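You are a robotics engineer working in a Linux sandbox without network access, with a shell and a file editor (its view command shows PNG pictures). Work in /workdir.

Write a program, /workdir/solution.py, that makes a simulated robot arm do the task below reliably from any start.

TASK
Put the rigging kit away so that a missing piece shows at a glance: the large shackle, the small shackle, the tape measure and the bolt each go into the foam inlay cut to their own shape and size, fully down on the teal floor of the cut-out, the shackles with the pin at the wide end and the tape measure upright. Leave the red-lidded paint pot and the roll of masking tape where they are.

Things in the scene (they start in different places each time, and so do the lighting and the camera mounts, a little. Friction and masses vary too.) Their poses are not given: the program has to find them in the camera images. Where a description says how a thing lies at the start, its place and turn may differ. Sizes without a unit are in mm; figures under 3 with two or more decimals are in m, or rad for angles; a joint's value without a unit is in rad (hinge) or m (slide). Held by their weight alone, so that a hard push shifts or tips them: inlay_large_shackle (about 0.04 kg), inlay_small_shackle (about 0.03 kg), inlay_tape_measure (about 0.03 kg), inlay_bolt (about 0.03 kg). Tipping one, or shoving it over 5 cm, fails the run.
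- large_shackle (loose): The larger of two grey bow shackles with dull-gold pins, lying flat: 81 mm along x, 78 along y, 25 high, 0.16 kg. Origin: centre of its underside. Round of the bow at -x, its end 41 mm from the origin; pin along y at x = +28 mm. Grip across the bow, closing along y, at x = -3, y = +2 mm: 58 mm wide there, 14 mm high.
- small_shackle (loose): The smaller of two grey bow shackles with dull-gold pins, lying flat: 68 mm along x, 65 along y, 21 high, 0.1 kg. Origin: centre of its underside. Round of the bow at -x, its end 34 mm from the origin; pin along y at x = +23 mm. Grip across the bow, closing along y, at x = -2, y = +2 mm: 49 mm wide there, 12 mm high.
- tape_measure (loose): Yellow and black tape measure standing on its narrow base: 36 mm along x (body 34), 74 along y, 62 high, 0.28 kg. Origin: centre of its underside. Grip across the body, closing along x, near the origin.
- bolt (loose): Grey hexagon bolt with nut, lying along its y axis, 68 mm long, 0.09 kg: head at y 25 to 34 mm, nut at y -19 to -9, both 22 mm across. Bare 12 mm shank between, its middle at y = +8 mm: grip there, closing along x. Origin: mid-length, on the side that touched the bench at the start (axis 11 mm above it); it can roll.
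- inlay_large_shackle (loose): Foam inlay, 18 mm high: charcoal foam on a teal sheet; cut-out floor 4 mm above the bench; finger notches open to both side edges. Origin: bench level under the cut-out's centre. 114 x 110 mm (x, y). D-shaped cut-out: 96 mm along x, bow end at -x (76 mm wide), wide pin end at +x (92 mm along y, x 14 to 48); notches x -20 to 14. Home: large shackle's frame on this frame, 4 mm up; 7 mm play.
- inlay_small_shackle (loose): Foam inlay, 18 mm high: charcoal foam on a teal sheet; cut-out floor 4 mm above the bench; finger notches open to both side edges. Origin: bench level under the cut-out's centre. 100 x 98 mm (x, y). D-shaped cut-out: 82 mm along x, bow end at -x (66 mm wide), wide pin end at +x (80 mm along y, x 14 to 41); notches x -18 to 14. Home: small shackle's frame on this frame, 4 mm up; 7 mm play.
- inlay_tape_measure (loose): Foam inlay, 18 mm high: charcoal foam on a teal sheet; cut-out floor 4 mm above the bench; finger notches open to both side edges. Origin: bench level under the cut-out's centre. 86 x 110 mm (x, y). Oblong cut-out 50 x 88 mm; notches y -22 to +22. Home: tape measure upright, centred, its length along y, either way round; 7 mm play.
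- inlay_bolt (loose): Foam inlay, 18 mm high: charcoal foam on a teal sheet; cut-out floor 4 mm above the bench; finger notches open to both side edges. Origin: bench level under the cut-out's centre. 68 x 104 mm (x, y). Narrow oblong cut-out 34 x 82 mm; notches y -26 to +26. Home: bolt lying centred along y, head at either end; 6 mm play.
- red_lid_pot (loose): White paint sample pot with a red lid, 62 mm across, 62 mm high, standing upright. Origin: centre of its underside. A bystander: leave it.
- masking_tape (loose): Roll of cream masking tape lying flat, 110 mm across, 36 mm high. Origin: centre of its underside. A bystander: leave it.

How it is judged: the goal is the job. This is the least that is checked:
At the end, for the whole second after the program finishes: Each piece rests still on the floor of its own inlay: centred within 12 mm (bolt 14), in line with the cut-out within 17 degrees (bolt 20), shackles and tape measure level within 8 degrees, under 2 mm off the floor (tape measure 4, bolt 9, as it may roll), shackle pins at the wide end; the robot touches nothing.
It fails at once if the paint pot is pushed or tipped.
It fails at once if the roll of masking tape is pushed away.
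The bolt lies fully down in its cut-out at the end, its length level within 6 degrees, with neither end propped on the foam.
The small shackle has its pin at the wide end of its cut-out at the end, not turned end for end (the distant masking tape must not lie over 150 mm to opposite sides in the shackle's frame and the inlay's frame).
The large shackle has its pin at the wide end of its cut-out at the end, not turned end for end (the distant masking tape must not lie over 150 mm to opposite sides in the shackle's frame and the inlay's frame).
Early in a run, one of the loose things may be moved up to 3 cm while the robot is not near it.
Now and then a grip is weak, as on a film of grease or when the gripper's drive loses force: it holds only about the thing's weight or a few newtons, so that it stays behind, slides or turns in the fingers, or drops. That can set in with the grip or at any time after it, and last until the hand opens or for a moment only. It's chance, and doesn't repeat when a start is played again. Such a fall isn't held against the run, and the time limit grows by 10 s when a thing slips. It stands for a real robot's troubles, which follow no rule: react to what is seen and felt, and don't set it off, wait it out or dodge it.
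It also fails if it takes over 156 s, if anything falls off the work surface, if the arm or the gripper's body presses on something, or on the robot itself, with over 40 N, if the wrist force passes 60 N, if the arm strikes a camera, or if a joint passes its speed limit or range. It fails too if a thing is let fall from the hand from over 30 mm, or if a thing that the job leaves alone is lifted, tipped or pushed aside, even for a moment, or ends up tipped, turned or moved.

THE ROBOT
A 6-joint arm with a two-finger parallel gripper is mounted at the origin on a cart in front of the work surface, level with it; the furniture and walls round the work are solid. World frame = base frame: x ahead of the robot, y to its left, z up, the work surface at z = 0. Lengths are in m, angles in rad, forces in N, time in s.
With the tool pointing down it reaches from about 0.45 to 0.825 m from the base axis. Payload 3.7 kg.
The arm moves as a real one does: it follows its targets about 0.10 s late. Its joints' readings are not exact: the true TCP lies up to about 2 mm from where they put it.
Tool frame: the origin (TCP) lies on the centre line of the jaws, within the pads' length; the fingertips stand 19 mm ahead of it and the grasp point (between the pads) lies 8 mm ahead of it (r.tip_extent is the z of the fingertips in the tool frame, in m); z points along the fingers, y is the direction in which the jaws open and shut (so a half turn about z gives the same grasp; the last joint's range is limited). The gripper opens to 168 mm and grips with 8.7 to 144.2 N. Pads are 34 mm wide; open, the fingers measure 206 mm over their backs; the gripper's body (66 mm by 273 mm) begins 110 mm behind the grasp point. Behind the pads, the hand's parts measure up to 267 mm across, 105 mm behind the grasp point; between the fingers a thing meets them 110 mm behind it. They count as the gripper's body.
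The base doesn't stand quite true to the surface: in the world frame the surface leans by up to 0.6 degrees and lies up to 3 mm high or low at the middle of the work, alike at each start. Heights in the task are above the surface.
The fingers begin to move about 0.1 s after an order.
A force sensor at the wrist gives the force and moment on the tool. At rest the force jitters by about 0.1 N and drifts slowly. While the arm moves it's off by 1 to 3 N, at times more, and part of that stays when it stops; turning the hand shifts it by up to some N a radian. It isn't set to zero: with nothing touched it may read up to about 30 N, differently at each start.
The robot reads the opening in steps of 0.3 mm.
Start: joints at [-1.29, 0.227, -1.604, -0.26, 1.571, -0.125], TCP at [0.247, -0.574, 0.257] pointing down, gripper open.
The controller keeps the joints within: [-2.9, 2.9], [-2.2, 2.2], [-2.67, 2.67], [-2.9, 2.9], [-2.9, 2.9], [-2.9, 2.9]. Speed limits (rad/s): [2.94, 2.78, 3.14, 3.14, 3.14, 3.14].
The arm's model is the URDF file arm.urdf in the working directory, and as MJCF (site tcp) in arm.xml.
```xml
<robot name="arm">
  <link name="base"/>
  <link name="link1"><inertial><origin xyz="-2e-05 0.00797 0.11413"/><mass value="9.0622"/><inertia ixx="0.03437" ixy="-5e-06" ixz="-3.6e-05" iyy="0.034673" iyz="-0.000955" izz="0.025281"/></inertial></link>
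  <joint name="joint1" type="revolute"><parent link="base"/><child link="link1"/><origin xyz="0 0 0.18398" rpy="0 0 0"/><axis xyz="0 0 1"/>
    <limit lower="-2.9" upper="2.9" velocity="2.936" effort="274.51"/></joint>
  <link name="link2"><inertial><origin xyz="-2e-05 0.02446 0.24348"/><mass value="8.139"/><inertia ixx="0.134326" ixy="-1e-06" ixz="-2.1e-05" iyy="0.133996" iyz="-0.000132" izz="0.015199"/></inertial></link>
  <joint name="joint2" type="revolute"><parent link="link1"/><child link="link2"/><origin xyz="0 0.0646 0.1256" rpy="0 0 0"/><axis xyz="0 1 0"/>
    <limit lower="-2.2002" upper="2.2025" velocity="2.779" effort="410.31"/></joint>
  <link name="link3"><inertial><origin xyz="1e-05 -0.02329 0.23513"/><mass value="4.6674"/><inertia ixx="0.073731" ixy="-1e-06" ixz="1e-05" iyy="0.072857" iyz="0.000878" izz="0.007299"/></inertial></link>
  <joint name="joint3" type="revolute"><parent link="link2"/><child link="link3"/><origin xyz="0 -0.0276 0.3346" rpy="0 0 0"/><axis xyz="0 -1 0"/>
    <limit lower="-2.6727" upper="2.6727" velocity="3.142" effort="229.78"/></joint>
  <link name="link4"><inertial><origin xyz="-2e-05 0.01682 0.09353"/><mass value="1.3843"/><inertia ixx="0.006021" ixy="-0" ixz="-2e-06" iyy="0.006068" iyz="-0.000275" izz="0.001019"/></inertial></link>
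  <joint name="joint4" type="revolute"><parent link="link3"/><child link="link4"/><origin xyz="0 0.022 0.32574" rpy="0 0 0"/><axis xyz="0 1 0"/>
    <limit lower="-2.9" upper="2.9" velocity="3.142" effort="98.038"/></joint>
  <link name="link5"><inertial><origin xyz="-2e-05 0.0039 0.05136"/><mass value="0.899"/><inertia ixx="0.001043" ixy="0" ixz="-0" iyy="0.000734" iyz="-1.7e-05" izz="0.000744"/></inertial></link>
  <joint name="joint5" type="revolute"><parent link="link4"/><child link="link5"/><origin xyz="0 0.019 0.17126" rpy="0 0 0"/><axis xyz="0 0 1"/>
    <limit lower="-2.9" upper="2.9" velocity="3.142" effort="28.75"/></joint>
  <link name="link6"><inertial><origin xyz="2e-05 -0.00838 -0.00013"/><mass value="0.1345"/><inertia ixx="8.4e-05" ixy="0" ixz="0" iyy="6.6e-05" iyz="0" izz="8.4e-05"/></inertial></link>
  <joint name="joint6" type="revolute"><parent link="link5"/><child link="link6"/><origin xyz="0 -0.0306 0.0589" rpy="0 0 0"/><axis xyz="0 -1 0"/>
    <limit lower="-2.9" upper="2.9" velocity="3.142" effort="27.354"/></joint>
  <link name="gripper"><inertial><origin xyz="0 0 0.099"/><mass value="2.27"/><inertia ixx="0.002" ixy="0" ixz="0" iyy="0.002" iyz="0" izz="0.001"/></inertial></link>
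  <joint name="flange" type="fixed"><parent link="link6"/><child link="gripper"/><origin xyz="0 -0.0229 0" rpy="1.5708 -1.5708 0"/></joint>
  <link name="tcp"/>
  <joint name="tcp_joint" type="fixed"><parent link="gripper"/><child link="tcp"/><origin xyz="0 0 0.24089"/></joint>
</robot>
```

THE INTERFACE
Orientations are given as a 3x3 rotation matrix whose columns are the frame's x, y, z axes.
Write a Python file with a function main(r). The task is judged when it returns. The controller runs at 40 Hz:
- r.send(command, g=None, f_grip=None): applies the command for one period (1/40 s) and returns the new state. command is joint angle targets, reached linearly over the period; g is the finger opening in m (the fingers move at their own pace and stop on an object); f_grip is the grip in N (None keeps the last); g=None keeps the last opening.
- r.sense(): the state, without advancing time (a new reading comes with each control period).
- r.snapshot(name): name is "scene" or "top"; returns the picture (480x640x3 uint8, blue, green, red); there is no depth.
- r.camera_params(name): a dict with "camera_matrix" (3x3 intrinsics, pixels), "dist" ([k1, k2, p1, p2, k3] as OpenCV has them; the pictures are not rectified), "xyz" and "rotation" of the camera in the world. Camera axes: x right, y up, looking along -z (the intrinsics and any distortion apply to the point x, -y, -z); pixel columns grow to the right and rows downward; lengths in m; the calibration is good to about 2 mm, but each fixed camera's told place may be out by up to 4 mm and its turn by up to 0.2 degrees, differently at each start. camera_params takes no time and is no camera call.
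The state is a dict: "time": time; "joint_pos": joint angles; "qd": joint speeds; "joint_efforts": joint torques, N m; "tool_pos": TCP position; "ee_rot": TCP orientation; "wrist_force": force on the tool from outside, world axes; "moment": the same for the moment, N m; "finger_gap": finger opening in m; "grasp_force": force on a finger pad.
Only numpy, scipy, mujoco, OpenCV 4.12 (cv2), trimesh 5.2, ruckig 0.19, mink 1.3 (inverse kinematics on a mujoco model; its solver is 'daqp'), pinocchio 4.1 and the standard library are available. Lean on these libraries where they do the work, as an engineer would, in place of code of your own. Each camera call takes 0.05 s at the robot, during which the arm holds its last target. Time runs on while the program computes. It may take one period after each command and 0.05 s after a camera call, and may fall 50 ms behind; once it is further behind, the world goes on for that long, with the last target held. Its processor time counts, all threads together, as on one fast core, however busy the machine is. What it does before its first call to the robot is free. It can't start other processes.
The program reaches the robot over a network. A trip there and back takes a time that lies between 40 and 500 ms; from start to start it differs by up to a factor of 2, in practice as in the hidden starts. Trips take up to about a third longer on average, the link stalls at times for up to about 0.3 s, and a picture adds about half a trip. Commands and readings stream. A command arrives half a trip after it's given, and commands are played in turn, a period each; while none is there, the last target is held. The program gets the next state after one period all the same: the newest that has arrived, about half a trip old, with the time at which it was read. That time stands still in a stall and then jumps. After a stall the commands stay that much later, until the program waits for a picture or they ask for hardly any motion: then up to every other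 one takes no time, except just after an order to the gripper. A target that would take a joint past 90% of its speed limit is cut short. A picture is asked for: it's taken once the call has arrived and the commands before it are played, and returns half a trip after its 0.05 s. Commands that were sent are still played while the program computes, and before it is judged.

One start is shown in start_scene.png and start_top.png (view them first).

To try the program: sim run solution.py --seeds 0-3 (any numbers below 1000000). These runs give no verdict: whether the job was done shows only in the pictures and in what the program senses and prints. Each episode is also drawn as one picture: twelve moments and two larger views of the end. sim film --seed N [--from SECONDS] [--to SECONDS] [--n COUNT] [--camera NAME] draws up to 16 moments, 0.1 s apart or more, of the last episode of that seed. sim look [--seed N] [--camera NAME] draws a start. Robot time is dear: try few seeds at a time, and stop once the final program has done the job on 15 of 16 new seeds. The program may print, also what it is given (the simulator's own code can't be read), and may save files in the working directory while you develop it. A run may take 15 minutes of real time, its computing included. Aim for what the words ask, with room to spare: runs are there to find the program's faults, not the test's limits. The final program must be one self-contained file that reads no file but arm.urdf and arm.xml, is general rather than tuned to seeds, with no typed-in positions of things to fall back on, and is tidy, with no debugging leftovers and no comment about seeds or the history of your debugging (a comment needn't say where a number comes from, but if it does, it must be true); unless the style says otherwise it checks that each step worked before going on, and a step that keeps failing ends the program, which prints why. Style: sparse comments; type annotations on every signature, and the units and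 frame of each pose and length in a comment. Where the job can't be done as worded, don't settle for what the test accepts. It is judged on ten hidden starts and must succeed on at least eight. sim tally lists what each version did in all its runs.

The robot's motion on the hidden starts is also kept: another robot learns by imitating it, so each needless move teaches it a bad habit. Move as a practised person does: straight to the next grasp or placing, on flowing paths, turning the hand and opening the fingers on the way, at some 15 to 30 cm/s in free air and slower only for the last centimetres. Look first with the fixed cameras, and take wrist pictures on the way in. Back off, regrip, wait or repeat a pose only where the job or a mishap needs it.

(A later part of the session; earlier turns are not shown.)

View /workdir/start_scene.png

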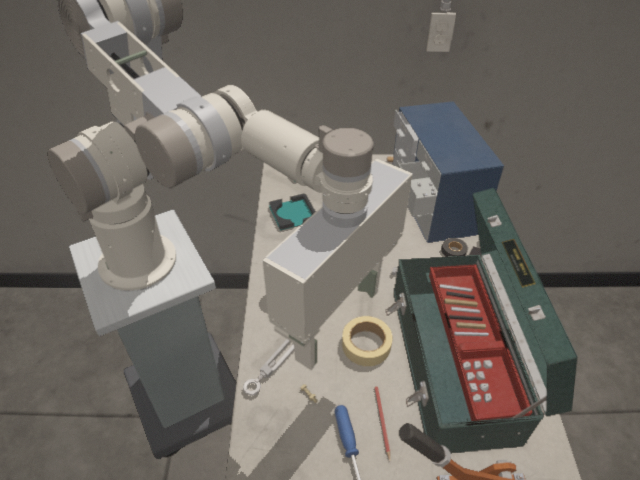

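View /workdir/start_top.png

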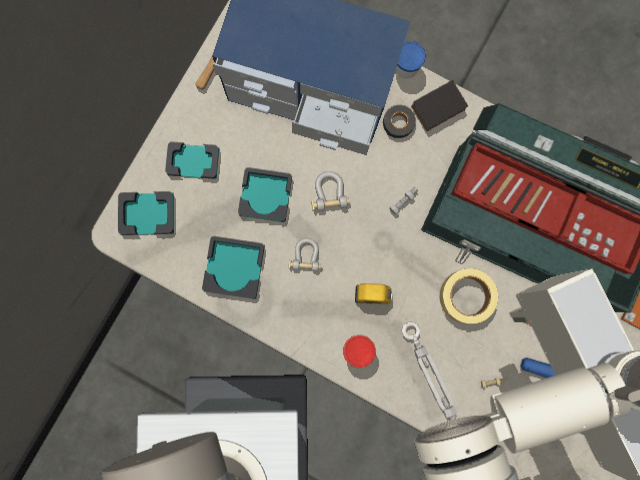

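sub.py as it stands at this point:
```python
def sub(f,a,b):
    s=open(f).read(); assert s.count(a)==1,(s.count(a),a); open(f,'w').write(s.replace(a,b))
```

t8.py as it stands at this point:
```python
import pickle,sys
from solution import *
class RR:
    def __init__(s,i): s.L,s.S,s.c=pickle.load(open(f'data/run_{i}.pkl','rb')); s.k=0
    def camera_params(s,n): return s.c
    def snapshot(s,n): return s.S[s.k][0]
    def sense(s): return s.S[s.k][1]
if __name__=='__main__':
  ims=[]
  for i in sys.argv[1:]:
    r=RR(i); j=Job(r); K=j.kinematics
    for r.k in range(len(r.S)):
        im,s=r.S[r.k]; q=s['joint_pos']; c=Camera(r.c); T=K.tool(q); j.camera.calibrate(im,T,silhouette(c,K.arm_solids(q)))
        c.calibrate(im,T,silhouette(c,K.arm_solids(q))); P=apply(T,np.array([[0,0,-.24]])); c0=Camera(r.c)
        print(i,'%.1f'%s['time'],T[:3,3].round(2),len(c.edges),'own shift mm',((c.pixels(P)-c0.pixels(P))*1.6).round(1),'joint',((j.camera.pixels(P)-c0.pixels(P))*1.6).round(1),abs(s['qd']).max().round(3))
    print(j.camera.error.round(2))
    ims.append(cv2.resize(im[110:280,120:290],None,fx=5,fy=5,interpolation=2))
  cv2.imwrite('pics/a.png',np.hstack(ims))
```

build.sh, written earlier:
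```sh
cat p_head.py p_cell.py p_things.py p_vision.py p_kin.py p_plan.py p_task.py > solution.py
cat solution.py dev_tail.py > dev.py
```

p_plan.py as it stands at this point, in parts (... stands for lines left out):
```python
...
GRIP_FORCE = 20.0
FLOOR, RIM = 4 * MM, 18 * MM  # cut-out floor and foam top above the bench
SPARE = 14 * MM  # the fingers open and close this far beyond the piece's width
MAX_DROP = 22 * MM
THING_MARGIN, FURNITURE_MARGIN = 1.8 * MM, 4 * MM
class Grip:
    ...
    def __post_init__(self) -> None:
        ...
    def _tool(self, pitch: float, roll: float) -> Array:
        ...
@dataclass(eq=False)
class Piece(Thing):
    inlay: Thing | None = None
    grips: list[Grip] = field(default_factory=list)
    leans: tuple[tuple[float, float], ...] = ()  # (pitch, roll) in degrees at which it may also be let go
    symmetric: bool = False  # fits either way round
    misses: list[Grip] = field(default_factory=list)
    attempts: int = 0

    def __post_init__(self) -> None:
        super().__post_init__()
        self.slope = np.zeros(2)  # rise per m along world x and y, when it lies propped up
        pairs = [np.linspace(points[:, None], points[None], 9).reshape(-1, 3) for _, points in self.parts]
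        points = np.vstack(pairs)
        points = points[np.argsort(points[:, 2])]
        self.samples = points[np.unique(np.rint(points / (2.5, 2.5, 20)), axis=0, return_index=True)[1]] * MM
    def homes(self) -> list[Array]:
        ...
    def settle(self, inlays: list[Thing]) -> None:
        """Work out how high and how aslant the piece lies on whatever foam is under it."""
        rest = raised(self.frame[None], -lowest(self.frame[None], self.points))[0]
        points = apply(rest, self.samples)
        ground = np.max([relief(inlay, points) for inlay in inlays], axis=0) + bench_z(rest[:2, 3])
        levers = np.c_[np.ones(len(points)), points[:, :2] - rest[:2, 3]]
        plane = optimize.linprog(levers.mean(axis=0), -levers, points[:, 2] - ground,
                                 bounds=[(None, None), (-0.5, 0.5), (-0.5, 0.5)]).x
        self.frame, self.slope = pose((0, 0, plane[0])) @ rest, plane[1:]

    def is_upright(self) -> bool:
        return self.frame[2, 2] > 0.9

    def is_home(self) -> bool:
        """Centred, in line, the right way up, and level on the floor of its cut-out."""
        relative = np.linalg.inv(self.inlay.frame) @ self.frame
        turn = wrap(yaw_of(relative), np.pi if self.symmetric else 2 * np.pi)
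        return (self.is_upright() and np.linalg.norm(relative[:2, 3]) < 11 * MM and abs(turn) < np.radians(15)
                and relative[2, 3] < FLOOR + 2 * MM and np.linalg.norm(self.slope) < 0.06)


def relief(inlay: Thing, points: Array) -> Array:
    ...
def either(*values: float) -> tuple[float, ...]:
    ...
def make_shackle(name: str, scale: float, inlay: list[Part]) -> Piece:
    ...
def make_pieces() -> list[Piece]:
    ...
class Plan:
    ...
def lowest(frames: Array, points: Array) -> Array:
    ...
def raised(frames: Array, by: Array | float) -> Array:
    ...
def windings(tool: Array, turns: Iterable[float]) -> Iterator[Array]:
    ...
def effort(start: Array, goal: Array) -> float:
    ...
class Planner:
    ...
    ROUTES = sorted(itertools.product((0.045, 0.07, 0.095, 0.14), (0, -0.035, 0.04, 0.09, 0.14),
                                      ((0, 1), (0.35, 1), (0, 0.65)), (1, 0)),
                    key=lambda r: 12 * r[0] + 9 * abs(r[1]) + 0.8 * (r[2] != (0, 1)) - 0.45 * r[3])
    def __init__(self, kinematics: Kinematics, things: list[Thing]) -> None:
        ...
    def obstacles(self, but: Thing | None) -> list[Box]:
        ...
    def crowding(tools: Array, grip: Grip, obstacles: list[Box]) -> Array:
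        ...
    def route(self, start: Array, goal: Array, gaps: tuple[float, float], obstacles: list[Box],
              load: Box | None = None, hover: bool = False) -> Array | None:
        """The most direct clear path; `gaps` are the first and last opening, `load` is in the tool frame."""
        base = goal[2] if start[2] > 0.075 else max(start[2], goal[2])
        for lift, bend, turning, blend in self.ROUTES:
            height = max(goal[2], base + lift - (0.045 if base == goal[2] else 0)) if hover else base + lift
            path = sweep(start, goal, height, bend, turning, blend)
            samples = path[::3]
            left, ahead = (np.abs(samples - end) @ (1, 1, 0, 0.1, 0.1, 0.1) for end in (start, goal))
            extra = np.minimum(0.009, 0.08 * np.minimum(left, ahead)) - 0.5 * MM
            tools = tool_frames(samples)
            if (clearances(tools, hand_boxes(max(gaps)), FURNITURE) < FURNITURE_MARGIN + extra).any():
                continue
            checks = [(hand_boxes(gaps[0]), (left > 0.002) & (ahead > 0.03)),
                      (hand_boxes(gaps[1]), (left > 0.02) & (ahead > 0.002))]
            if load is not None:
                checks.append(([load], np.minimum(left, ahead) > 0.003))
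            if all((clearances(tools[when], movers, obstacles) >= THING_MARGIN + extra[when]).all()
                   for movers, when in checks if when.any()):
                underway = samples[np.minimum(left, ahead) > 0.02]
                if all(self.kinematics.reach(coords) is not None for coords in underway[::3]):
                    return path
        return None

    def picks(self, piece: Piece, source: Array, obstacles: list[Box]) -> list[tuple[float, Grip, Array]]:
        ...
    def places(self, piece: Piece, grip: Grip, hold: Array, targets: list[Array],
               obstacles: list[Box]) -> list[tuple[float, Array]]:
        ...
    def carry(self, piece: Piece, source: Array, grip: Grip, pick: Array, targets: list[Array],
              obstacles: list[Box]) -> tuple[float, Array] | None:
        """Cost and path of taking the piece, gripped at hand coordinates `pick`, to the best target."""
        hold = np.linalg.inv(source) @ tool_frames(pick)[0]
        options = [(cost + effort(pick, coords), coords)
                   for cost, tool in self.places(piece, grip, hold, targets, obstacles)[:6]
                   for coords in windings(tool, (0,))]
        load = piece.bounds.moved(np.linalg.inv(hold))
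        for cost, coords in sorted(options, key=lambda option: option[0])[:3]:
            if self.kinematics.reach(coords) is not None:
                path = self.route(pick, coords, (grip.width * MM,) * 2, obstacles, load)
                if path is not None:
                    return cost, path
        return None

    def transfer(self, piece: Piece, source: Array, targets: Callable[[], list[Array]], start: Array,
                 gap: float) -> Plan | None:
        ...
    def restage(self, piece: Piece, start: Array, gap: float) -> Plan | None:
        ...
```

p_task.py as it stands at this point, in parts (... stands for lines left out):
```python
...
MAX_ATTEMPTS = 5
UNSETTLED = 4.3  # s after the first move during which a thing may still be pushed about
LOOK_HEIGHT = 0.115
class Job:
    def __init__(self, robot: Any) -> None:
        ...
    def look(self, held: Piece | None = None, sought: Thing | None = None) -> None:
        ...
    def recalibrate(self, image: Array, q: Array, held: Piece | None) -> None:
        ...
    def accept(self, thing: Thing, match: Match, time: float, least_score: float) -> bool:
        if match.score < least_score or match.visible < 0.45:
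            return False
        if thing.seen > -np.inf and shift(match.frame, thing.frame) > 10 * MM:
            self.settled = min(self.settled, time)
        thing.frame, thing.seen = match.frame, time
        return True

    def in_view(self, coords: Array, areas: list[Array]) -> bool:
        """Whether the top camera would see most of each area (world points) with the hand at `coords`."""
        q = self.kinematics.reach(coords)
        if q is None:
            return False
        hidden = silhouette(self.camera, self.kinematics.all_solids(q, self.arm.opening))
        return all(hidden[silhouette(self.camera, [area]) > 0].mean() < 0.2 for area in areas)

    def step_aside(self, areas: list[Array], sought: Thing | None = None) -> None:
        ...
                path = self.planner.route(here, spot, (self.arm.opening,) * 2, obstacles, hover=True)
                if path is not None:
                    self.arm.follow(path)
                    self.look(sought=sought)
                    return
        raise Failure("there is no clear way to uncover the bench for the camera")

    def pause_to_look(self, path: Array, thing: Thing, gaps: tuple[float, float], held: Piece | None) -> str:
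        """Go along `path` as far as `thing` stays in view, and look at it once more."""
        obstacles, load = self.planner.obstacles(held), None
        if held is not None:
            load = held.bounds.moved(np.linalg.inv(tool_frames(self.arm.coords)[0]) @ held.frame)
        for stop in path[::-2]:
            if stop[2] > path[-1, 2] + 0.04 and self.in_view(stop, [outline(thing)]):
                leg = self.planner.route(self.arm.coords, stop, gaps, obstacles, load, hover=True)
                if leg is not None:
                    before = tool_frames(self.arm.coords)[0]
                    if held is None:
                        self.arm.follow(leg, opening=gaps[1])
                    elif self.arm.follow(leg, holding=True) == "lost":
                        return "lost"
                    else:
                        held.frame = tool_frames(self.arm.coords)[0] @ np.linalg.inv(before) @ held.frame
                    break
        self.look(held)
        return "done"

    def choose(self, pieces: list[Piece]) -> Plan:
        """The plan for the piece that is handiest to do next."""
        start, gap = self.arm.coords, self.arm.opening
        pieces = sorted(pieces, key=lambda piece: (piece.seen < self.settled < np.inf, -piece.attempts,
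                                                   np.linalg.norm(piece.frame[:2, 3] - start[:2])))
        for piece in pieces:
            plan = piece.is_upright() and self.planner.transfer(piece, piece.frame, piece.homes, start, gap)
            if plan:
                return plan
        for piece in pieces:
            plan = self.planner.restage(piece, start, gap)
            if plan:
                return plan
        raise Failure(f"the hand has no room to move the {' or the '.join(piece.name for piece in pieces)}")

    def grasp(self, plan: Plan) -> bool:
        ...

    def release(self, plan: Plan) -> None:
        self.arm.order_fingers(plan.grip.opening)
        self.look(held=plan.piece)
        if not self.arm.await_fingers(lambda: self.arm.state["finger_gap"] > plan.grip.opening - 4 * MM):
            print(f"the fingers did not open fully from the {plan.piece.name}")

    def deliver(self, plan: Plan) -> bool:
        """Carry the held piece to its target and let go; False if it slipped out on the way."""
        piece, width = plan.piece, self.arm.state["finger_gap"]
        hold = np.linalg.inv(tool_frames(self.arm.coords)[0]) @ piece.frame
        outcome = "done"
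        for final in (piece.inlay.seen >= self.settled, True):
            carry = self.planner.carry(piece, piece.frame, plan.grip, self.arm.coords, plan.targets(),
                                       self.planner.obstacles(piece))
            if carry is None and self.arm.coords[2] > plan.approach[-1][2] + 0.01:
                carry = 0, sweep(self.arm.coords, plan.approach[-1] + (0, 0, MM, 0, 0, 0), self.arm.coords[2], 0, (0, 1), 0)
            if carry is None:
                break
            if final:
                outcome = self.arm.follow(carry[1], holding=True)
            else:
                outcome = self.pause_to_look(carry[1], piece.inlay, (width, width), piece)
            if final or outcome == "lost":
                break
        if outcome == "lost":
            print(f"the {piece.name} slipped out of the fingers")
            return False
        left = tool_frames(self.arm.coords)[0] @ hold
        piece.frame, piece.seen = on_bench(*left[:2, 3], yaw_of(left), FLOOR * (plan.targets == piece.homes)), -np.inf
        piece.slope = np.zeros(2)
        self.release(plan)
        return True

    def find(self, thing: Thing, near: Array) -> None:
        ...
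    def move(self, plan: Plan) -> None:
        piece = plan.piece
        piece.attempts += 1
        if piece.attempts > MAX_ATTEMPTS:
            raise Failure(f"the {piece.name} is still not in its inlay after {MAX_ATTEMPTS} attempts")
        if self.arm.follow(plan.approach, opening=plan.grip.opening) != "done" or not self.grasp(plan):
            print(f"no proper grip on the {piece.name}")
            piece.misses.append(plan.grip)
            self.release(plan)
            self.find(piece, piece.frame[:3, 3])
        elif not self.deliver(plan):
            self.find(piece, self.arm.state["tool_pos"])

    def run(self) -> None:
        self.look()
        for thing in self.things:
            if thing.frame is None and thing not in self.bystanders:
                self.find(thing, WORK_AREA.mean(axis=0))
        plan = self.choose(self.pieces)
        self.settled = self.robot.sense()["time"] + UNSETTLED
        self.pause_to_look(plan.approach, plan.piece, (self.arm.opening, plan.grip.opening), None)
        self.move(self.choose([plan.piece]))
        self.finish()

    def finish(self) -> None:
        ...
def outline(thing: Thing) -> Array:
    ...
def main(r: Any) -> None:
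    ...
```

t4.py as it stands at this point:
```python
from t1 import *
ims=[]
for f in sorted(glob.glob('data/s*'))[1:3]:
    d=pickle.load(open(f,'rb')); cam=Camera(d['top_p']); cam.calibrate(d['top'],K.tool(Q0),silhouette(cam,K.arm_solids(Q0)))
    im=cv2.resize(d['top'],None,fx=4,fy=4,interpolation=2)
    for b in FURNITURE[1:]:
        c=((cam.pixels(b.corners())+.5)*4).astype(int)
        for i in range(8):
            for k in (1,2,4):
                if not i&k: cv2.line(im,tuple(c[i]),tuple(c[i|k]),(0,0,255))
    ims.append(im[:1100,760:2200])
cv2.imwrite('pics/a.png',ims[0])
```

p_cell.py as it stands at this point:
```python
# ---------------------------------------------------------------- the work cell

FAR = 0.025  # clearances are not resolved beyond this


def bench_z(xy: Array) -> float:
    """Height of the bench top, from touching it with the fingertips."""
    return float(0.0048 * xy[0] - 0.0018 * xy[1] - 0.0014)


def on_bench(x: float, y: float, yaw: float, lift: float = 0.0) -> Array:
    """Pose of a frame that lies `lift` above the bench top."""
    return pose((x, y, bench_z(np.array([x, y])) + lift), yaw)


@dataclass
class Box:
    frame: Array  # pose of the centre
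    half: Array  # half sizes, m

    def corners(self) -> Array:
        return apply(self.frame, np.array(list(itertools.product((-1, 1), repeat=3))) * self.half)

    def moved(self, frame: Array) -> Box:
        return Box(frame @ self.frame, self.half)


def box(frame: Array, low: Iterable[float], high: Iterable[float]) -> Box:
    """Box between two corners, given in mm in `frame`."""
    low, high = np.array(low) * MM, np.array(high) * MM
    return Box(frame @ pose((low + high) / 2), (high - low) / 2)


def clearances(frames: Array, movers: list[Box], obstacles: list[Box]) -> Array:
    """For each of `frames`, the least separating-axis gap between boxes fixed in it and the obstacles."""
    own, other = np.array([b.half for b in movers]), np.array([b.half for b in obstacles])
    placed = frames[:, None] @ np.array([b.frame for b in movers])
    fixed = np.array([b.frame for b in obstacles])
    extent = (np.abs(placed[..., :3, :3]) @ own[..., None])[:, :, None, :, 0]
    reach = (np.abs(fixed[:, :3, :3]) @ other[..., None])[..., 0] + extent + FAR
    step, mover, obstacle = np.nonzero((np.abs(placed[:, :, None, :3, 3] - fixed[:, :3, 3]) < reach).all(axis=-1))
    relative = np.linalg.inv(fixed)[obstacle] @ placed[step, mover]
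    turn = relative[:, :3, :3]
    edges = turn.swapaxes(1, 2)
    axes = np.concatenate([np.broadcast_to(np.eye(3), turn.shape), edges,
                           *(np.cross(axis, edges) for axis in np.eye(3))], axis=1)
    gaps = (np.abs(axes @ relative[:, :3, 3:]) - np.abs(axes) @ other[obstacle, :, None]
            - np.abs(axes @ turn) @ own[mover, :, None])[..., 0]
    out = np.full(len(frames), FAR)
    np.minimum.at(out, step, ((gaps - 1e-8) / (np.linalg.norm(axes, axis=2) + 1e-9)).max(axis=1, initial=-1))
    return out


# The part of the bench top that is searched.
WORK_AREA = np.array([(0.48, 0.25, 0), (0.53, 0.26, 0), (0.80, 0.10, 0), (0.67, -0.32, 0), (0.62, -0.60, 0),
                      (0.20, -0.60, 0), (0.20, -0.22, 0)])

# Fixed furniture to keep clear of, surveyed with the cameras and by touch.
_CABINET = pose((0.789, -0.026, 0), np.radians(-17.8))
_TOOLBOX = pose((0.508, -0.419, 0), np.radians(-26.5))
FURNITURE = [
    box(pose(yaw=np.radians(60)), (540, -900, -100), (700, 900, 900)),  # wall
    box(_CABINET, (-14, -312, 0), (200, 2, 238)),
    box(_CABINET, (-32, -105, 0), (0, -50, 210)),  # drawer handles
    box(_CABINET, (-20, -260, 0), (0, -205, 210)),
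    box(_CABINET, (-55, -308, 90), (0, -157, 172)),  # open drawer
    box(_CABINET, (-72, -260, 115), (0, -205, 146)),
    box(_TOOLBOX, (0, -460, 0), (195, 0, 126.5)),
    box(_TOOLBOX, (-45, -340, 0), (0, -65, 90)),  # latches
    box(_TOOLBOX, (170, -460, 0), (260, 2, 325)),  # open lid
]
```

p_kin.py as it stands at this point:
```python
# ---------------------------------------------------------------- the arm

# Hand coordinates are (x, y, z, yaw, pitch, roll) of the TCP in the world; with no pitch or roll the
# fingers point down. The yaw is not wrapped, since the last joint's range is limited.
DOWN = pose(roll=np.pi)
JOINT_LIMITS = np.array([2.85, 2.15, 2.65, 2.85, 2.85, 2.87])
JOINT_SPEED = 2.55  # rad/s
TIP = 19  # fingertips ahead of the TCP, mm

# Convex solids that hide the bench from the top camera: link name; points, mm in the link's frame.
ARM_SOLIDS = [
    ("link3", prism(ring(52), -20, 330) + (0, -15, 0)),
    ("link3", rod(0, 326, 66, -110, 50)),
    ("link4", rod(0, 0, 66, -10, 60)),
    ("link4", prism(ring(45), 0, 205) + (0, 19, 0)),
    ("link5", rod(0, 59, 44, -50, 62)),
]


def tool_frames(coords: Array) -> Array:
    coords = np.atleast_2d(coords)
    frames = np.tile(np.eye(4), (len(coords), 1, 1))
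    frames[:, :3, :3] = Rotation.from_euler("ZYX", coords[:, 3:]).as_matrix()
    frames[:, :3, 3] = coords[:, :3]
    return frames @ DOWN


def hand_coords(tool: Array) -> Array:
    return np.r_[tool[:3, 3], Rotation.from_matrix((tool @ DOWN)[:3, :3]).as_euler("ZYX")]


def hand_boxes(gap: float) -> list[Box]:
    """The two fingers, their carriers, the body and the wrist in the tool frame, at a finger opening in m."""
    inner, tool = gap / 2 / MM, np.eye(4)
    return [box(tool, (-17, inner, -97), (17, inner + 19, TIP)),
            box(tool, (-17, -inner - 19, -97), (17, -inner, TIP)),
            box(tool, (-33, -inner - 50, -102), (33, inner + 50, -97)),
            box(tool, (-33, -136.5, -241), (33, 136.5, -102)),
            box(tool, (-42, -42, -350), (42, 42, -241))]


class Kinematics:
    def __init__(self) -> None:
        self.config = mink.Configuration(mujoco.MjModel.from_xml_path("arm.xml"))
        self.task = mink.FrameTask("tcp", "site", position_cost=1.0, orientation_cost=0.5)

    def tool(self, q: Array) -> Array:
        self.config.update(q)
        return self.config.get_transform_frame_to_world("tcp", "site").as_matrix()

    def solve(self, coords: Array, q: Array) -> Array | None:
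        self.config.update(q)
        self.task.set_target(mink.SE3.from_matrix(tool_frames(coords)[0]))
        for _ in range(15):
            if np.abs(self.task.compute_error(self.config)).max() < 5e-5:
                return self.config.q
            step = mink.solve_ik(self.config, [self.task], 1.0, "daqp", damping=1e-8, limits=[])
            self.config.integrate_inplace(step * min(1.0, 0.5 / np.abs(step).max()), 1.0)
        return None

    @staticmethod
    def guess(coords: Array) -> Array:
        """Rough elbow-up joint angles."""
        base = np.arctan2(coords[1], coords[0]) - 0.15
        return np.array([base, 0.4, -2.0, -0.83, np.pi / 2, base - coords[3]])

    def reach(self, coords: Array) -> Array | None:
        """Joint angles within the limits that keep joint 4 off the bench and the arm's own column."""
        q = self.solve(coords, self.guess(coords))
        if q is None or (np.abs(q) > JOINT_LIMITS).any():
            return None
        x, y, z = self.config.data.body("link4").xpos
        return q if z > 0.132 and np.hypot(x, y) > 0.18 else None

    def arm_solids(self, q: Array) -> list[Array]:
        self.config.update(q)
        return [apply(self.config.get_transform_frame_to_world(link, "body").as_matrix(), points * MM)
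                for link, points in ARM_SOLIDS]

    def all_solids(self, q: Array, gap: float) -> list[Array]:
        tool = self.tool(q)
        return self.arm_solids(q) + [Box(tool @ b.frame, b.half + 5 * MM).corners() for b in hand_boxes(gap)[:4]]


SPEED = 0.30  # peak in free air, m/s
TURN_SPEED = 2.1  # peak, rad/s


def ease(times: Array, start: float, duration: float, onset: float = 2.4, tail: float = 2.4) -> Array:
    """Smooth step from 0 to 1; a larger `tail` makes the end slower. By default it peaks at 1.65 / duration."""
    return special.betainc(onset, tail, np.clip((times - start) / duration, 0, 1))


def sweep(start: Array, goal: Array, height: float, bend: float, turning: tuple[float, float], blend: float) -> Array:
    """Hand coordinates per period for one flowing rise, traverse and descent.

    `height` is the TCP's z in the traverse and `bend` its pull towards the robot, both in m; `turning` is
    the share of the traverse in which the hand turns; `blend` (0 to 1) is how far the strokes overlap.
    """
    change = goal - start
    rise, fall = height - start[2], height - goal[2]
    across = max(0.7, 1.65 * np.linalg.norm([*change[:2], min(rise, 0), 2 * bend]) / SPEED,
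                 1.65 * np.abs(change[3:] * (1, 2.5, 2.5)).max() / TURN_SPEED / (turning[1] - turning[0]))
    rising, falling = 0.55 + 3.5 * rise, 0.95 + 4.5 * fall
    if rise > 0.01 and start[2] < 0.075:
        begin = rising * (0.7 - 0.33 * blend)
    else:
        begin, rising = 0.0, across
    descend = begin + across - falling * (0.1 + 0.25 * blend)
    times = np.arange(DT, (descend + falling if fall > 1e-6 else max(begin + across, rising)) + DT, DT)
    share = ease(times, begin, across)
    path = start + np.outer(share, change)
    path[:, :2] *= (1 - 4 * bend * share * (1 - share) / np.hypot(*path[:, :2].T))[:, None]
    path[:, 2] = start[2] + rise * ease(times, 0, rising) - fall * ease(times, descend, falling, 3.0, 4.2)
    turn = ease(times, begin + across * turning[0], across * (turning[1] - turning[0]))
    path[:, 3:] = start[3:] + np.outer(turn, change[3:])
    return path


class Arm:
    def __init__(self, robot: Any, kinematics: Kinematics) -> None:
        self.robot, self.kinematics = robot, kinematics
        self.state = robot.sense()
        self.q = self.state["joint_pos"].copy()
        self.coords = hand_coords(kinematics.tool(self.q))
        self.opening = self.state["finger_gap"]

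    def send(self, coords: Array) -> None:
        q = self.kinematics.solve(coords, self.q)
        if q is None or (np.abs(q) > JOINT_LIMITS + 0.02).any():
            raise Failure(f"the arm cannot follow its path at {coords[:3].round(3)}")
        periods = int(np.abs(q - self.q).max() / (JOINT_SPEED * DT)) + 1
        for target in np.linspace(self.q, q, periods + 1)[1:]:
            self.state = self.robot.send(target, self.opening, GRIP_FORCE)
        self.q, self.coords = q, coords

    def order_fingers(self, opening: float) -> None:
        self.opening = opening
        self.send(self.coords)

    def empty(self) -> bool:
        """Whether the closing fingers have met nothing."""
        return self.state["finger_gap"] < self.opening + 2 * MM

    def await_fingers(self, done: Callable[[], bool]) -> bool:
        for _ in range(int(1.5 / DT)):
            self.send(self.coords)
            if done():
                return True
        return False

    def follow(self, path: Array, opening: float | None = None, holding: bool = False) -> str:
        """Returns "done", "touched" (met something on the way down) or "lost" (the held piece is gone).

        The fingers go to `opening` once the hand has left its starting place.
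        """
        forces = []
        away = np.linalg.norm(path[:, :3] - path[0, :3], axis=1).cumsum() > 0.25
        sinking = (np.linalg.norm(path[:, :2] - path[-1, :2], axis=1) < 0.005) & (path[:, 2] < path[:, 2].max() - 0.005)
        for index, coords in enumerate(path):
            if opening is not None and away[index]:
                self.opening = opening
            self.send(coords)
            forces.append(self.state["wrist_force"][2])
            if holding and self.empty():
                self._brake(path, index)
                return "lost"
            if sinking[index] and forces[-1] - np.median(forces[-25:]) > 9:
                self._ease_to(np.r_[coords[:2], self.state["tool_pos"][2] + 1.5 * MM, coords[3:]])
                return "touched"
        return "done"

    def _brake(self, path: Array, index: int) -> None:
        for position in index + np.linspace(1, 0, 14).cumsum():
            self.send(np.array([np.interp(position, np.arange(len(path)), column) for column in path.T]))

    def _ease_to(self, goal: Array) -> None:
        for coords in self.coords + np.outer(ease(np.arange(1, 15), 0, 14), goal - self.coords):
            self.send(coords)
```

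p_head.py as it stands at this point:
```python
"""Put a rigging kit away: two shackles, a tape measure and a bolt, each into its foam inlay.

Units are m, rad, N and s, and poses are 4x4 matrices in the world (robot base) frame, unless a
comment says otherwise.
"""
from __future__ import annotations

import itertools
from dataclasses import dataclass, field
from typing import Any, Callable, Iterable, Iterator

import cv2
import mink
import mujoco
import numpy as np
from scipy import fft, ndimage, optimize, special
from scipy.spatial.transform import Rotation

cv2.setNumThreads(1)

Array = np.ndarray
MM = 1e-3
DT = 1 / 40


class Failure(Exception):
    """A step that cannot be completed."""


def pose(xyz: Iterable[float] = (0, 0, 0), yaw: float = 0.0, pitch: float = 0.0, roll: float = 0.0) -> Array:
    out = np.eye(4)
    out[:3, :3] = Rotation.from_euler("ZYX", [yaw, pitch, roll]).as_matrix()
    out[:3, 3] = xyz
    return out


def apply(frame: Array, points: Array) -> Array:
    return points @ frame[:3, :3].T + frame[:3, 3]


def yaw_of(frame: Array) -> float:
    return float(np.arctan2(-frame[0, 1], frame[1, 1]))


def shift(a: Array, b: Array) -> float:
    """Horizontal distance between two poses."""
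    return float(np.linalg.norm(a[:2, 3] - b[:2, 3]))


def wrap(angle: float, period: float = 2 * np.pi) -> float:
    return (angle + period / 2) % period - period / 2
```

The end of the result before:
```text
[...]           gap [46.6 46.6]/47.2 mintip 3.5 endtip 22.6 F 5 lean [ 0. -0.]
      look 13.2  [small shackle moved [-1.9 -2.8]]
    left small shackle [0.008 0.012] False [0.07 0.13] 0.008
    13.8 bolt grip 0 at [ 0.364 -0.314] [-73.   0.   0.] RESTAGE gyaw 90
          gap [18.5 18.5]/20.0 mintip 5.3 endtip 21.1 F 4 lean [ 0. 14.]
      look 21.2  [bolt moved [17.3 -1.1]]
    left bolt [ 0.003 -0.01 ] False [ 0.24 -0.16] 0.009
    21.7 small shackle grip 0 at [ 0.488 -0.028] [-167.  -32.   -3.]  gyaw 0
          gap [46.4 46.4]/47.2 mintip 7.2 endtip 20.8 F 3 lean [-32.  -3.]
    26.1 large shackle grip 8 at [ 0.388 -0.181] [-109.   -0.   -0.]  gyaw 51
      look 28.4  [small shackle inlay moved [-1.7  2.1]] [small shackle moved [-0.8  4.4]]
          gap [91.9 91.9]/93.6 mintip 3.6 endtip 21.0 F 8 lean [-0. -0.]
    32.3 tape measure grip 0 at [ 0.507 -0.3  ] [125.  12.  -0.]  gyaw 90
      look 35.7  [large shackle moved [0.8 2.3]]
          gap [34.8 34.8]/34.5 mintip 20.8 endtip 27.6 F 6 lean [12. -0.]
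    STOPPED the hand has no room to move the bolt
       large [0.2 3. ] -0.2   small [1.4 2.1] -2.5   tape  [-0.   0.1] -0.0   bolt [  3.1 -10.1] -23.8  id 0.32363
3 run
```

```bash
cd /workdir; python - <<'E'
from sub import sub
s=open('p_plan.py').read()
i=s.index("        ground = np.max"); j=s.index("    def is_upright")
s=s[:i]+'''        ground = np.max([relief(inlay, points) for inlay in inlays], axis=0)
        self.propped = ground.max() > FLOOR + MM
        # The plane of lifts that clears the ground with the centre lowest; tilting costs a little.
        levers = np.c_[np.ones(len(points)), points[:, :2] - rest[:2, 3], rest[:2, 3] - points[:, :2]]
        costs = levers.mean(axis=0) + np.r_[0, np.full(4, 3 * MM)]
        needed = ground + bench_z(rest[:2, 3]) - points[:, 2]
        plane = optimize.linprog(costs, -levers, -needed, bounds=[(None, None)] + 4 * [(0, 0.5)]).x
        self.frame, self.slope = pose((0, 0, plane[0])) @ rest, plane[1:3] - plane[3:]

'''+s[j:]
s=s.replace('''        return (self.is_upright() and np.linalg.norm(relative[:2, 3]) < 11 * MM and abs(turn) < np.radians(15)
                and relative[2, 3] < FLOOR + 2 * MM and np.linalg.norm(self.slope) < 0.06)''','''        centred = np.linalg.norm(relative[:2, 3]) < 11 * MM and abs(turn) < np.radians(15)
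        return centred and self.is_upright() and not self.propped''')
s=s.replace("    attempts: int = 0\n","    attempts: int = 0\n    propped: bool = False  # lies partly on foam\n")
open('p_plan.py','w').write(s)
sub('p_task.py','piece.slope = np.zeros(2)','piece.slope, piece.propped = np.zeros(2), False')
E
sed -i 's/pl.pick/pl.approach[-1]/' t5.py; sh build.sh; cat > t10.py <<'E'
from t8 import *
ims=[]
for id,n in (('0.30753',1),('0.32363',3),('0.31014',1),('0.33756',3)):
    r=RR(id); j=Job(r); j.look()
    for p in j.pieces: p.attempts=1
    for r.k in range(len(r.S)): j.look(sought=j.pieces[n] if r.k>3 else None)
    p=j.pieces[n]; print(id,p.name,p.frame[:3,3].round(3),p.slope.round(2),p.propped,p.is_home(),(np.linalg.inv(p.inlay.frame)@p.frame)[:3,3].round(4))
    a=hand_coords(j.kinematics.tool(r.sense()['joint_pos']))
    print([(round(c,1),p.grips.index(g),t[2,3].round(3)) for c,g,t in j.planner.picks(p,p.frame,j.planner.obstacles(p))][:8], j.planner.transfer(p,p.frame,p.homes,a,.08) is not None, j.planner.restage(p,a,.08) is not None)
    k=[k for k in range(len(r.S)) if abs(r.S[k][1]['time']-p.seen)<1e-6] or [5]; u=j.camera.pixels(p.frame[:3,3]).astype(int); ims.append(cv2.resize(r.S[k[0]][0][u[1]-40:u[1]+40,u[0]-40:u[0]+40],None,fx=5,fy=5,interpolation=2))
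cv2.imwrite('pics/a.png',np.hstack(ims))
E
python t10.py
```

View /workdir/pics/a.png

```text
0.30753 small shackle [0.677 0.085 0.013] [-0.27  0.12] True False [-0.0134  0.0106  0.011 ]
[] False False
0.32363 bolt [ 0.614 -0.073  0.009] [ 0.   -0.11] True False [ 0.003  -0.0102  0.0078]
[(np.float64(7.5), 0, np.float64(0.047))] True True
0.31014 small shackle [0.496 0.121 0.005] [ 0. -0.] False True [0.0046 0.0088 0.004 ]
[] False False
0.33756 bolt [ 0.624 -0.077  0.006] [ 0. -0.] False True [-0.0036 -0.0017  0.004 ]
[] False False
```

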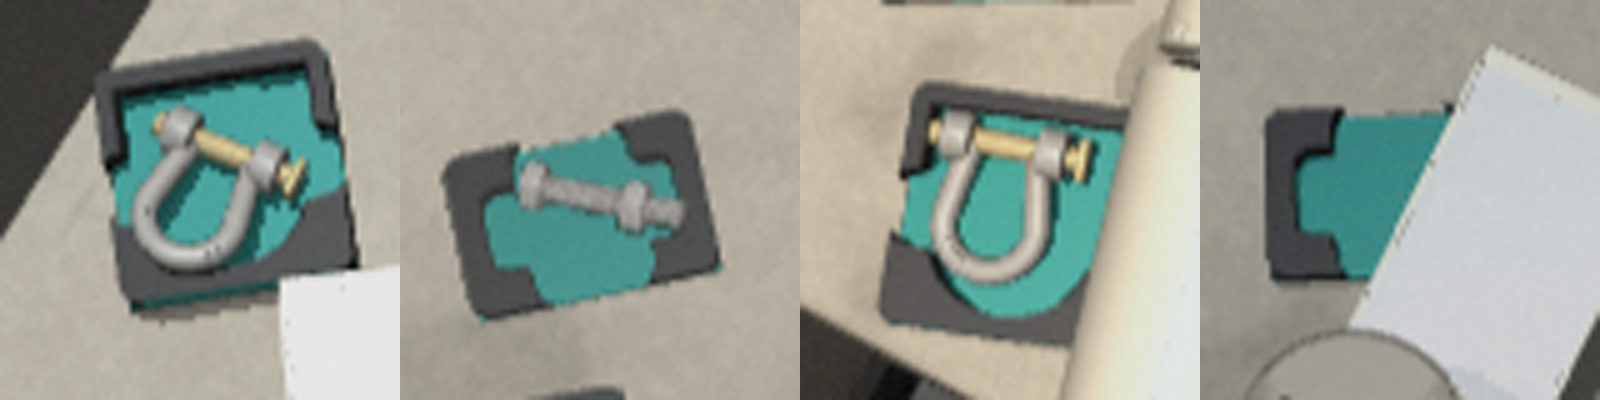

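```bash
cd /workdir; python - <<'E'
from sub import sub
sub('p_cell.py','''  # open lid
''','''  # open lid
    box(pose((0.304, -0.391, 0), np.radians(206)), (-22, -22, 0), (250, 22, 24)),  # turnbuckle
''')
sub('p_kin.py','int(1.5 / DT)','int(0.75 / DT)')
sub('p_plan.py','''              load: Box | None = None, hover: bool = False) -> Array | None:
        """The most direct clear path; `gaps` are the first and last opening, `load` is in the tool frame."""
''','''              load: Piece | None = None, hover: bool = False) -> Array | None:
        """The most direct clear path. `gaps` are the first and last opening; with `hover` it ends in the air."""
        held = [] if load is None else [load.bounds.moved(np.linalg.inv(tool_frames(start)[0]) @ load.frame)]
        # The fingers rise clear of where the load lay, so that they do not knock it over if it stays behind.
        vacated = [solid.moved(load.frame) for solid in load.solids] if held and start[2] < LOW else []
''')
s=open('p_plan.py').read()
i=s.index("            checks = [(hand_boxes"); j=s.index("                underway")
s=s[:i]+'''            checks = [(hand_boxes(gaps[0]), obstacles + vacated, (left > 0.004) & (ahead > 0.03)),
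                      (hand_boxes(gaps[1]), obstacles, (left > 0.02) & (ahead > 0.002)),
                      (held, obstacles, np.minimum(left, ahead) > 0.003)]
            if all((clearances(tools[when], movers, others) >= THING_MARGIN + extra[when]).all()
                   for movers, others, when in checks if movers and when.any()):
'''+s[j:]
s=s.replace("start[2] > 0.075","start[2] > LOW")
s=s.replace("        load = piece.bounds.moved(np.linalg.inv(hold))\n","        load = copy.copy(piece)\n        load.frame = source\n")
open('p_plan.py','w').write(s)
sub('p_head.py','import itertools','import copy\nimport itertools')
sub('p_kin.py','start[2] < 0.075','start[2] < LOW')
sub('p_kin.py','TURN_SPEED = 2.1  # peak, rad/s\n','TURN_SPEED = 2.1  # peak, rad/s\nLOW = 0.068  # below this TCP height the hand rises before it travels\n')
s=open('p_task.py').read()
i=s.index("    def pause_to_look"); j=s.index("    def choose")
s=s[:i]+'''    def pause_to_look(self, path: Array, thing: Thing, gaps: tuple[float, float], held: Piece | None = None) -> bool:
        """Go along `path` as far as `thing` stays in view and look at it again; False if `held` was lost."""
        obstacles, start = self.planner.obstacles(held), self.arm.coords
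        for stop in path[::-2].copy():
            stop[2] = path[-1, 2] + 0.055 if held is None else stop[2]
            if stop[2] > LOW and self.in_view(stop, [outline(thing)], 0.65):
                leg = self.planner.route(start, stop, gaps, obstacles, held, hover=True)
                if leg is None:
                    continue
                if held is None:
                    self.arm.follow(leg, opening=gaps[1])
                elif self.arm.follow(leg, holding=True) == "lost":
                    return False
                else:
                    held.frame = tool_frames(self.arm.coords)[0] @ np.linalg.inv(tool_frames(start)[0]) @ held.frame
                break
        self.look(held)
        return True

'''+s[j:]
s=s.replace("def in_view(self, coords: Array, areas: list[Array]) -> bool:","def in_view(self, coords: Array, areas: list[Array], share: float = 0.8) -> bool:").replace("would see most of each area","would see `share` of each area").replace(".mean() < 0.2 for",".mean() < 1 - share for")
s=s.replace('''(piece.seen < self.settled < np.inf, -piece.attempts,
                                                   np.linalg.norm(piece.frame[:2, 3] - start[:2]))''','''(-piece.seen, np.linalg.norm(piece.frame[:2, 3] - start[:2]))''')
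i=s.index("    def deliver"); j=s.index("    def find")
s=s[:i]+'''    def carry_path(self, plan: Plan) -> Array:
        """Path to the target as last seen, or back to where the piece came from if that is now out of reach."""
        piece, here = plan.piece, self.arm.coords
        obstacles = self.planner.obstacles(piece)
        carry = self.planner.carry(piece, piece.frame, plan.grip, here, plan.targets(), obstacles)
        if carry is not None:
            return carry[1]
        back = self.planner.route(here, plan.approach[-1], (plan.grip.width * MM,) * 2, obstacles, piece)
        if back is None:
            raise Failure(f"there is no clear way to put the {piece.name} down")
        return back if here[2] > LOW else here[None]

    def deliver(self, plan: Plan) -> bool:
        """Carry the held piece to its target and let go; False if it slipped out on the way."""
        piece, arm = plan.piece, self.arm
        hold = np.linalg.inv(tool_frames(arm.coords)[0]) @ piece.frame
        path = self.carry_path(plan)
        if piece.inlay.seen < self.settled and len(path) > 1:
            if not self.pause_to_look(path, piece.inlay, (plan.grip.width * MM,) * 2, piece):
                return False
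            path = self.carry_path(plan)
        outcome = arm.follow(path, holding=True)
        if outcome == "touched" and arm.coords[2] > path[-1, 2] + 0.012:
            # That is high to let go from: make sure that the piece does rest on something.
            outcome = arm.follow(np.linspace(arm.coords, path[-1], 70), holding=True)
        if outcome == "lost":
            return False
        left = tool_frames(arm.coords)[0] @ hold
        piece.frame = on_bench(*left[:2, 3], yaw_of(left), FLOOR * (plan.targets == piece.homes))
        piece.seen, piece.slope, piece.propped = -np.inf, np.zeros(2), False
        self.release(plan)
        return True

'''+s[j:]
s=s.replace('''        elif not self.deliver(plan):
''','''        elif not self.deliver(plan):
            print(f"the {piece.name} slipped out of the fingers")
            piece.frame = rest
''').replace('''        piece = plan.piece
        piece.attempts''','''        piece, rest = plan.piece, plan.piece.frame
        piece.attempts''')
s=s.replace("plan.grip.opening), None)\n        self.move(self.choose([plan.piece]))","plan.grip.opening))\n        self.move(self.choose(self.pieces))")
open('p_task.py','w').write(s)
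E
sh build.sh; export OMP_NUM_THREADS=1; for i in 1 2 3; do python t6.py $i 100 > data/o$i.txt 2>&1 & done; wait; grep -hv ^restage data/o?.txt | grep -v "0.419, -0.428" | cut -c1-170;  sim run dev.py --seeds 11-16 | grep -v drawn | cut -c1-200
```

```text
[('fail', 4), ('n', 78), ('pathreach', 1), ('restage', 3), (('bolt', 0), 38), (('bolt', 1), 40), (('measure', 0), 45), (('measure', 1), 32), (('shackle', 0), 13), (('shac
the hand has no room to move the tape measure [(array([ 0.612, -0.246]), 24, array([ 0.659, -0.113]), 6)] [ 0.63  0.05  0.04  0.    0.   -0.  ]
the hand has no room to move the bolt [(array([ 0.397, -0.407]), 7, array([0.647, 0.079]), 1)] [ 0.49 -0.09  0.05 -0.04  0.35 -0.  ]
the hand has no room to move the bolt [(array([ 0.397, -0.407]), 7, array([ 0.605, -0.082]), 2)] [ 0.68  0.09  0.05  0.14 -0.14  0.14]
the hand has no room to move the tape measure [(array([ 0.612, -0.246]), 24, array([0.562, 0.149]), 174)] [ 0.69  0.07  0.04 -1.75  0.   -0.  ]
[('fail', 5), ('n', 81), ('restage', 6), (('bolt', 0), 38), (('bolt', 1), 41), (('measure', 0), 45), (('measure', 1), 35), (('shackle', 0), 16), (('shackle', 1), 2), (('s
the hand has no room to move the tape measure [(array([ 0.612, -0.246]), 24, array([0.642, 0.098]), -3)] [ 0.62 -0.06  0.04 -0.01 -0.12 -0.  ]
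the hand has no room to move the bolt [(array([ 0.397, -0.407]), 7, array([0.631, 0.079]), 1)] [ 0.52  0.09  0.04  0.18  0.17 -0.  ]
[('fail', 5), ('n', 84), ('restage', 3), (('bolt', 0), 50), (('bolt', 1), 33), (('measure', 0), 62), (('measure', 1), 21), (('shackle', 0), 21), (('shackle', 1), 5), (('s
seed 11: ran (33.63 s, 2.2 s of it while the program computed)
  peaks (forces smoothed over 0.04 s; joint_speed as a share of its limit): {'wrist_N': 6.1, 'joint_speed': 0.78}
  printed:
    2.1 small shackle grip 6 at [ 0.42  -0.427] [-86. -28.  -0.]  gyaw 122
      look 4.1  [large shackle moved [  6.3 -21.2]]
          gap [71.2 71.2]/74.7 mintip 3.3 endtip 20.9 F 4 lean [-28.  -0.]
    9.3 large shackle grip 5 at [ 0.458 -0.226] [93.  0.  0.]  gyaw 122
      look 12.6  [small shackle moved [0.4 1.2]]
          gap [86.9 86.9]/89.5 mintip 3.3 endtip 21.1 F 4 lean [ 0. -0.]
    17.6 bolt grip 1 at [ 0.566 -0.309] [-152.    0.    4.]  gyaw 0
      look 20.3  [large shackle moved [0.4 1. ]]
          gap [67.9 67.9]/68.0 mintip 4.3 endtip 21.0 F 4 lean [28.  4.]
    23.4 tape measure grip 0 at [ 0.38 -0.31] [-93.   0.   0.]  gyaw 90
      look 26.3  [bolt moved [-12.   -5.4]]
          gap [34.5 34.5]/34.5 mintip 21.8 endtip 27.6 F 6 lean [ 0. -0.]
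      look 32.0  [tape measure moved [0.5 1.4]]
    DONE 32.3
       large [0.1 1.3] 1.8   small [-0.2  1. ] -0.3   tape  [0.8 1.8] 1.1   bolt [-7.4 -4.1] -3.0  id 0.31331
seed 12: ran (33.31 s, 1.38 s of it while the program computed)
  peaks (forces smoothed over 0.04 s; joint_speed as a share of its limit): {'wrist_N': 6.11, 'joint_speed': 0.58}
  printed:
      look 2.6  [small shackle inlay moved [19.7  8.7]]
    3.3 small shackle grip 5 at [ 0.397 -0.408] [-69.  -6.  -0.]  gyaw 112
          gap [70.9 70.9]/74.3 mintip 2.9 endtip 21.0 F 4 lean [-12.  -7.]
    9.9 bolt grip 1 at [ 0.442 -0.234] [ 7.  0. -0.]  gyaw 0
      look 13.3  [small shackle moved [1.6 1.7]]
          gap [68.2 68.2]/68.0 mintip 4.3 endtip 20.9 F 4 lean [-7. -0.]
    16.9 large shackle grip 3 at [ 0.612 -0.269] [-152.   10.   -0.]  gyaw 0
      look 20.3  [bolt moved [-4.2 -4.3]]
          gap [77.8 77.8]/77.5 mintip 3.2 endtip 20.9 F 4 lean [10. -0.]
    24.1 tape measure grip 1 at [ 0.52  -0.302] [ 4.  0. -0.]  gyaw 0
      look 26.6  [large shackle moved [ 4.3 -1.3]]
          gap [66.2 66.2]/66.0 mintip 18.5 endtip 23.7 F 7 lean [ 0. -0.]
      look 31.4  [tape measure moved [0.2 0.7]]
    DONE 31.9
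       large [ 4.2 -0.7] -3.2   small [2.9 3.7] 1.5   tape  [1.2 0.9] 0.0   bolt [-2.7 -4.6] -2.0  id 0.31682
seed 13: ran (33.08 s, 1.17 s of it while the program computed)
  peaks (forces smoothed over 0.04 s; joint_speed as a share of its limit): {'wrist_N': 22.97, 'joint_speed': 0.73}
  printed:
      follow touched 2.9583 [ 0.305 -0.349  0.083 -1.168  0.     0.   ]
    3.3 small shackle grip 4 at [ 0.318 -0.292] [-65.   0.  -0.]  gyaw 90
      look 4.9  [bolt inlay moved [ 14.3 -20.5]]
          gap [66.2 66.2]/66.8 mintip 3.3 endtip 21.3 F 7 lean [ 0. -0.]
    9.9 bolt grip 1 at [ 0.552 -0.285] [ 4. 12. -0.]  gyaw 0
      look 13.4  [small shackle moved [1. 1.]]
          gap [68.2 68.2]/68.0 mintip 4.3 endtip 21.3 F 5 lean [33. -0.]
    17.9 tape measure grip 0 at [ 0.403 -0.19 ] [-94.   0.   0.]  gyaw 90
      look 20.5  [bolt moved [-12.6   6.3]]
          gap [34.8 34.8]/34.5 mintip 20.8 endtip 27.6 F 9 lean [ 0. -0.]
    23.9 large shackle grip 8 at [ 0.436 -0.31 ] [-113.    0.    0.]  gyaw 51
      look 26.2  [tape measure moved [ 1.1 -0.3]]
          gap [91.9 91.9]/93.6 mintip 3.5 endtip 21.2 F 7 lean [ 0. -0.]
      look 31.4  [large shackle moved [-0.2  0.4]]
    DONE 31.7
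       large [0.  0.3] -2.2   small [1.  1.5] -2.0   tape  [ 1.1 -0.5] 0.2   bolt [-7.9  5.8] 3.0  id 0.33506
seed 14: ran (34.63 s, 1.05 s of it while the program computed)
  peaks (forces smoothed over 0.04 s; joint_speed as a share of its limit): {'wrist_N': 6.4, 'joint_speed': 0.58}
  printed:
    2.6 small shackle grip 7 at [ 0.42  -0.397] [-64.   0.  -0.]  gyaw 134
      look 6.8  [bolt moved [-14.2   4.5]]
          gap [70.4 70.4]/73.4 mintip 3.3 endtip 21.0 F 4 lean [ 0. -0.]
    9.4 tape measure grip 1 at [ 0.528 -0.202] [-10.   0.  -0.]  gyaw 0
      look 12.5  [small shackle moved [1.3 1.5]]
          gap [66.2 66.2]/66.0 mintip 18.5 endtip 23.8 F 7 lean [ 0. -0.]
    15.6 bolt grip 0 at [ 0.492 -0.299] [-51.   0.   0.]  gyaw 90
      look 18.4  [tape measure moved [-0.1  0.9]]
          gap [18.5 18.5]/20.0 mintip 5.3 endtip 10.6 F 4 lean [ 0. -0.]
    23.1 large shackle grip 8 at [ 0.39 -0.26] [-135.    0.   -0.]  gyaw 51
      look 27.1  [bolt moved [5.  1.6]]
          gap [91.9 91.9]/93.6 mintip 3.3 endtip 21.0 F 6 lean [ 0. -0.]
      look 32.7  [large shackle moved [-0.1  0.4]]
    DONE 33.2
       large [-0.1  0.5] -2.0   small [0.5 2.9] 0.5   tape  [-0.5 -0.8] -0.6   bolt [-4.6 -3. ] 0.4  id 0.31135
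seed 15: ran (34.41 s, 2.42 s of it while the program computed)
  peaks (forces smoothed over 0.04 s; joint_speed as a share of its limit): {'wrist_N': 6.96, 'joint_speed': 0.67}
  printed:
      look 2.6  [small shackle moved [-11.6 -24. ]]
    3.0 tape measure grip 0 at [ 0.382 -0.311] [-46.   0.   0.]  gyaw 90
          gap [34.5 34.5]/34.5 mintip 22.6 endtip 27.8 F 8 lean [ 0. -0.]
    8.7 small shackle grip 4 at [ 0.413 -0.166] [-90.   0.  -0.]  gyaw 90
      look 10.8  [tape measure moved [0.2 1. ]]
          gap [66. 66.]/66.8 mintip 3.3 endtip 21.0 F 6 lean [ 0. -0.]
    15.5 bolt grip 1 at [ 0.458 -0.245] [-14. -12.  -0.]  gyaw 0
      look 18.9  [small shackle moved [-2.3  2.1]]
          gap [68.2 68.2]/68.0 mintip 4.5 endtip 20.9 F 5 lean [-40.  -0.]
    22.5 large shackle grip 0 at [ 0.587 -0.299] [-142.   10.   -0.]  gyaw 0
      look 26.8  [bolt moved [-11.8  -7. ]]
          gap [56. 56.]/56.5 mintip 3.3 endtip 21.5 F 6 lean [2. 8.]
      look 32.7  [large shackle moved [-1.   2.2]]
    DONE 33.0
       large [0.6 4. ] 5.4   small [-2.9  2.5] 0.3   tape  [-0.2  1.3] 1.3   bolt [-7.6 -5. ] -2.8  id 0.31372
seed 16: ran (34.76 s, 2.11 s of it while the program computed)
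  peaks (forces smoothed over 0.04 s; joint_speed as a share of its limit): {'wrist_N': 6.18, 'joint_speed': 0.75}
  printed:
    2.7 large shackle grip 0 at [ 0.395 -0.334] [-186.    0.   -0.]  gyaw 0
      look 4.8  [large shackle inlay moved [ 0.7 29.6]]
          gap [56.6 56.6]/56.5 mintip 3.3 endtip 21.2 F 4 lean [-0. -0.]
    9.2 tape measure grip 0 at [ 0.517 -0.191] [-61.   0.   0.]  gyaw 90
      look 11.4  [large shackle moved [ 1.4 -0.2]]
          gap [34.5 34.5]/34.5 mintip 20.7 endtip 27.7 F 7 lean [ 0. -0.]
    15.0 bolt grip 0 at [ 0.383 -0.211] [-55.   0.   0.]  gyaw 90
      look 18.2  [tape measure moved [0.9 2. ]]
          gap [18.5 18.5]/20.0 mintip 5.4 endtip 10.6 F 5 lean [ 0. -0.]
    22.6 small shackle grip 5 at [ 0.587 -0.361] [-101.    0.   -0.]  gyaw 112
      look 26.8  [bolt moved [5.4 2.3]]
          gap [71.5 71.5]/74.3 mintip 3.3 endtip 21.0 F 4 lean [ 0. -0.]
      look 33.0  [small shackle moved [0.8 0.7]]
    DONE 33.4
       large [1.3 0.3] -1.6   small [1.  0.6] 0.2   tape  [1.3 2.4] 0.4   bolt [5.6 1.1] -1.7  id 0.31010
6 run
```

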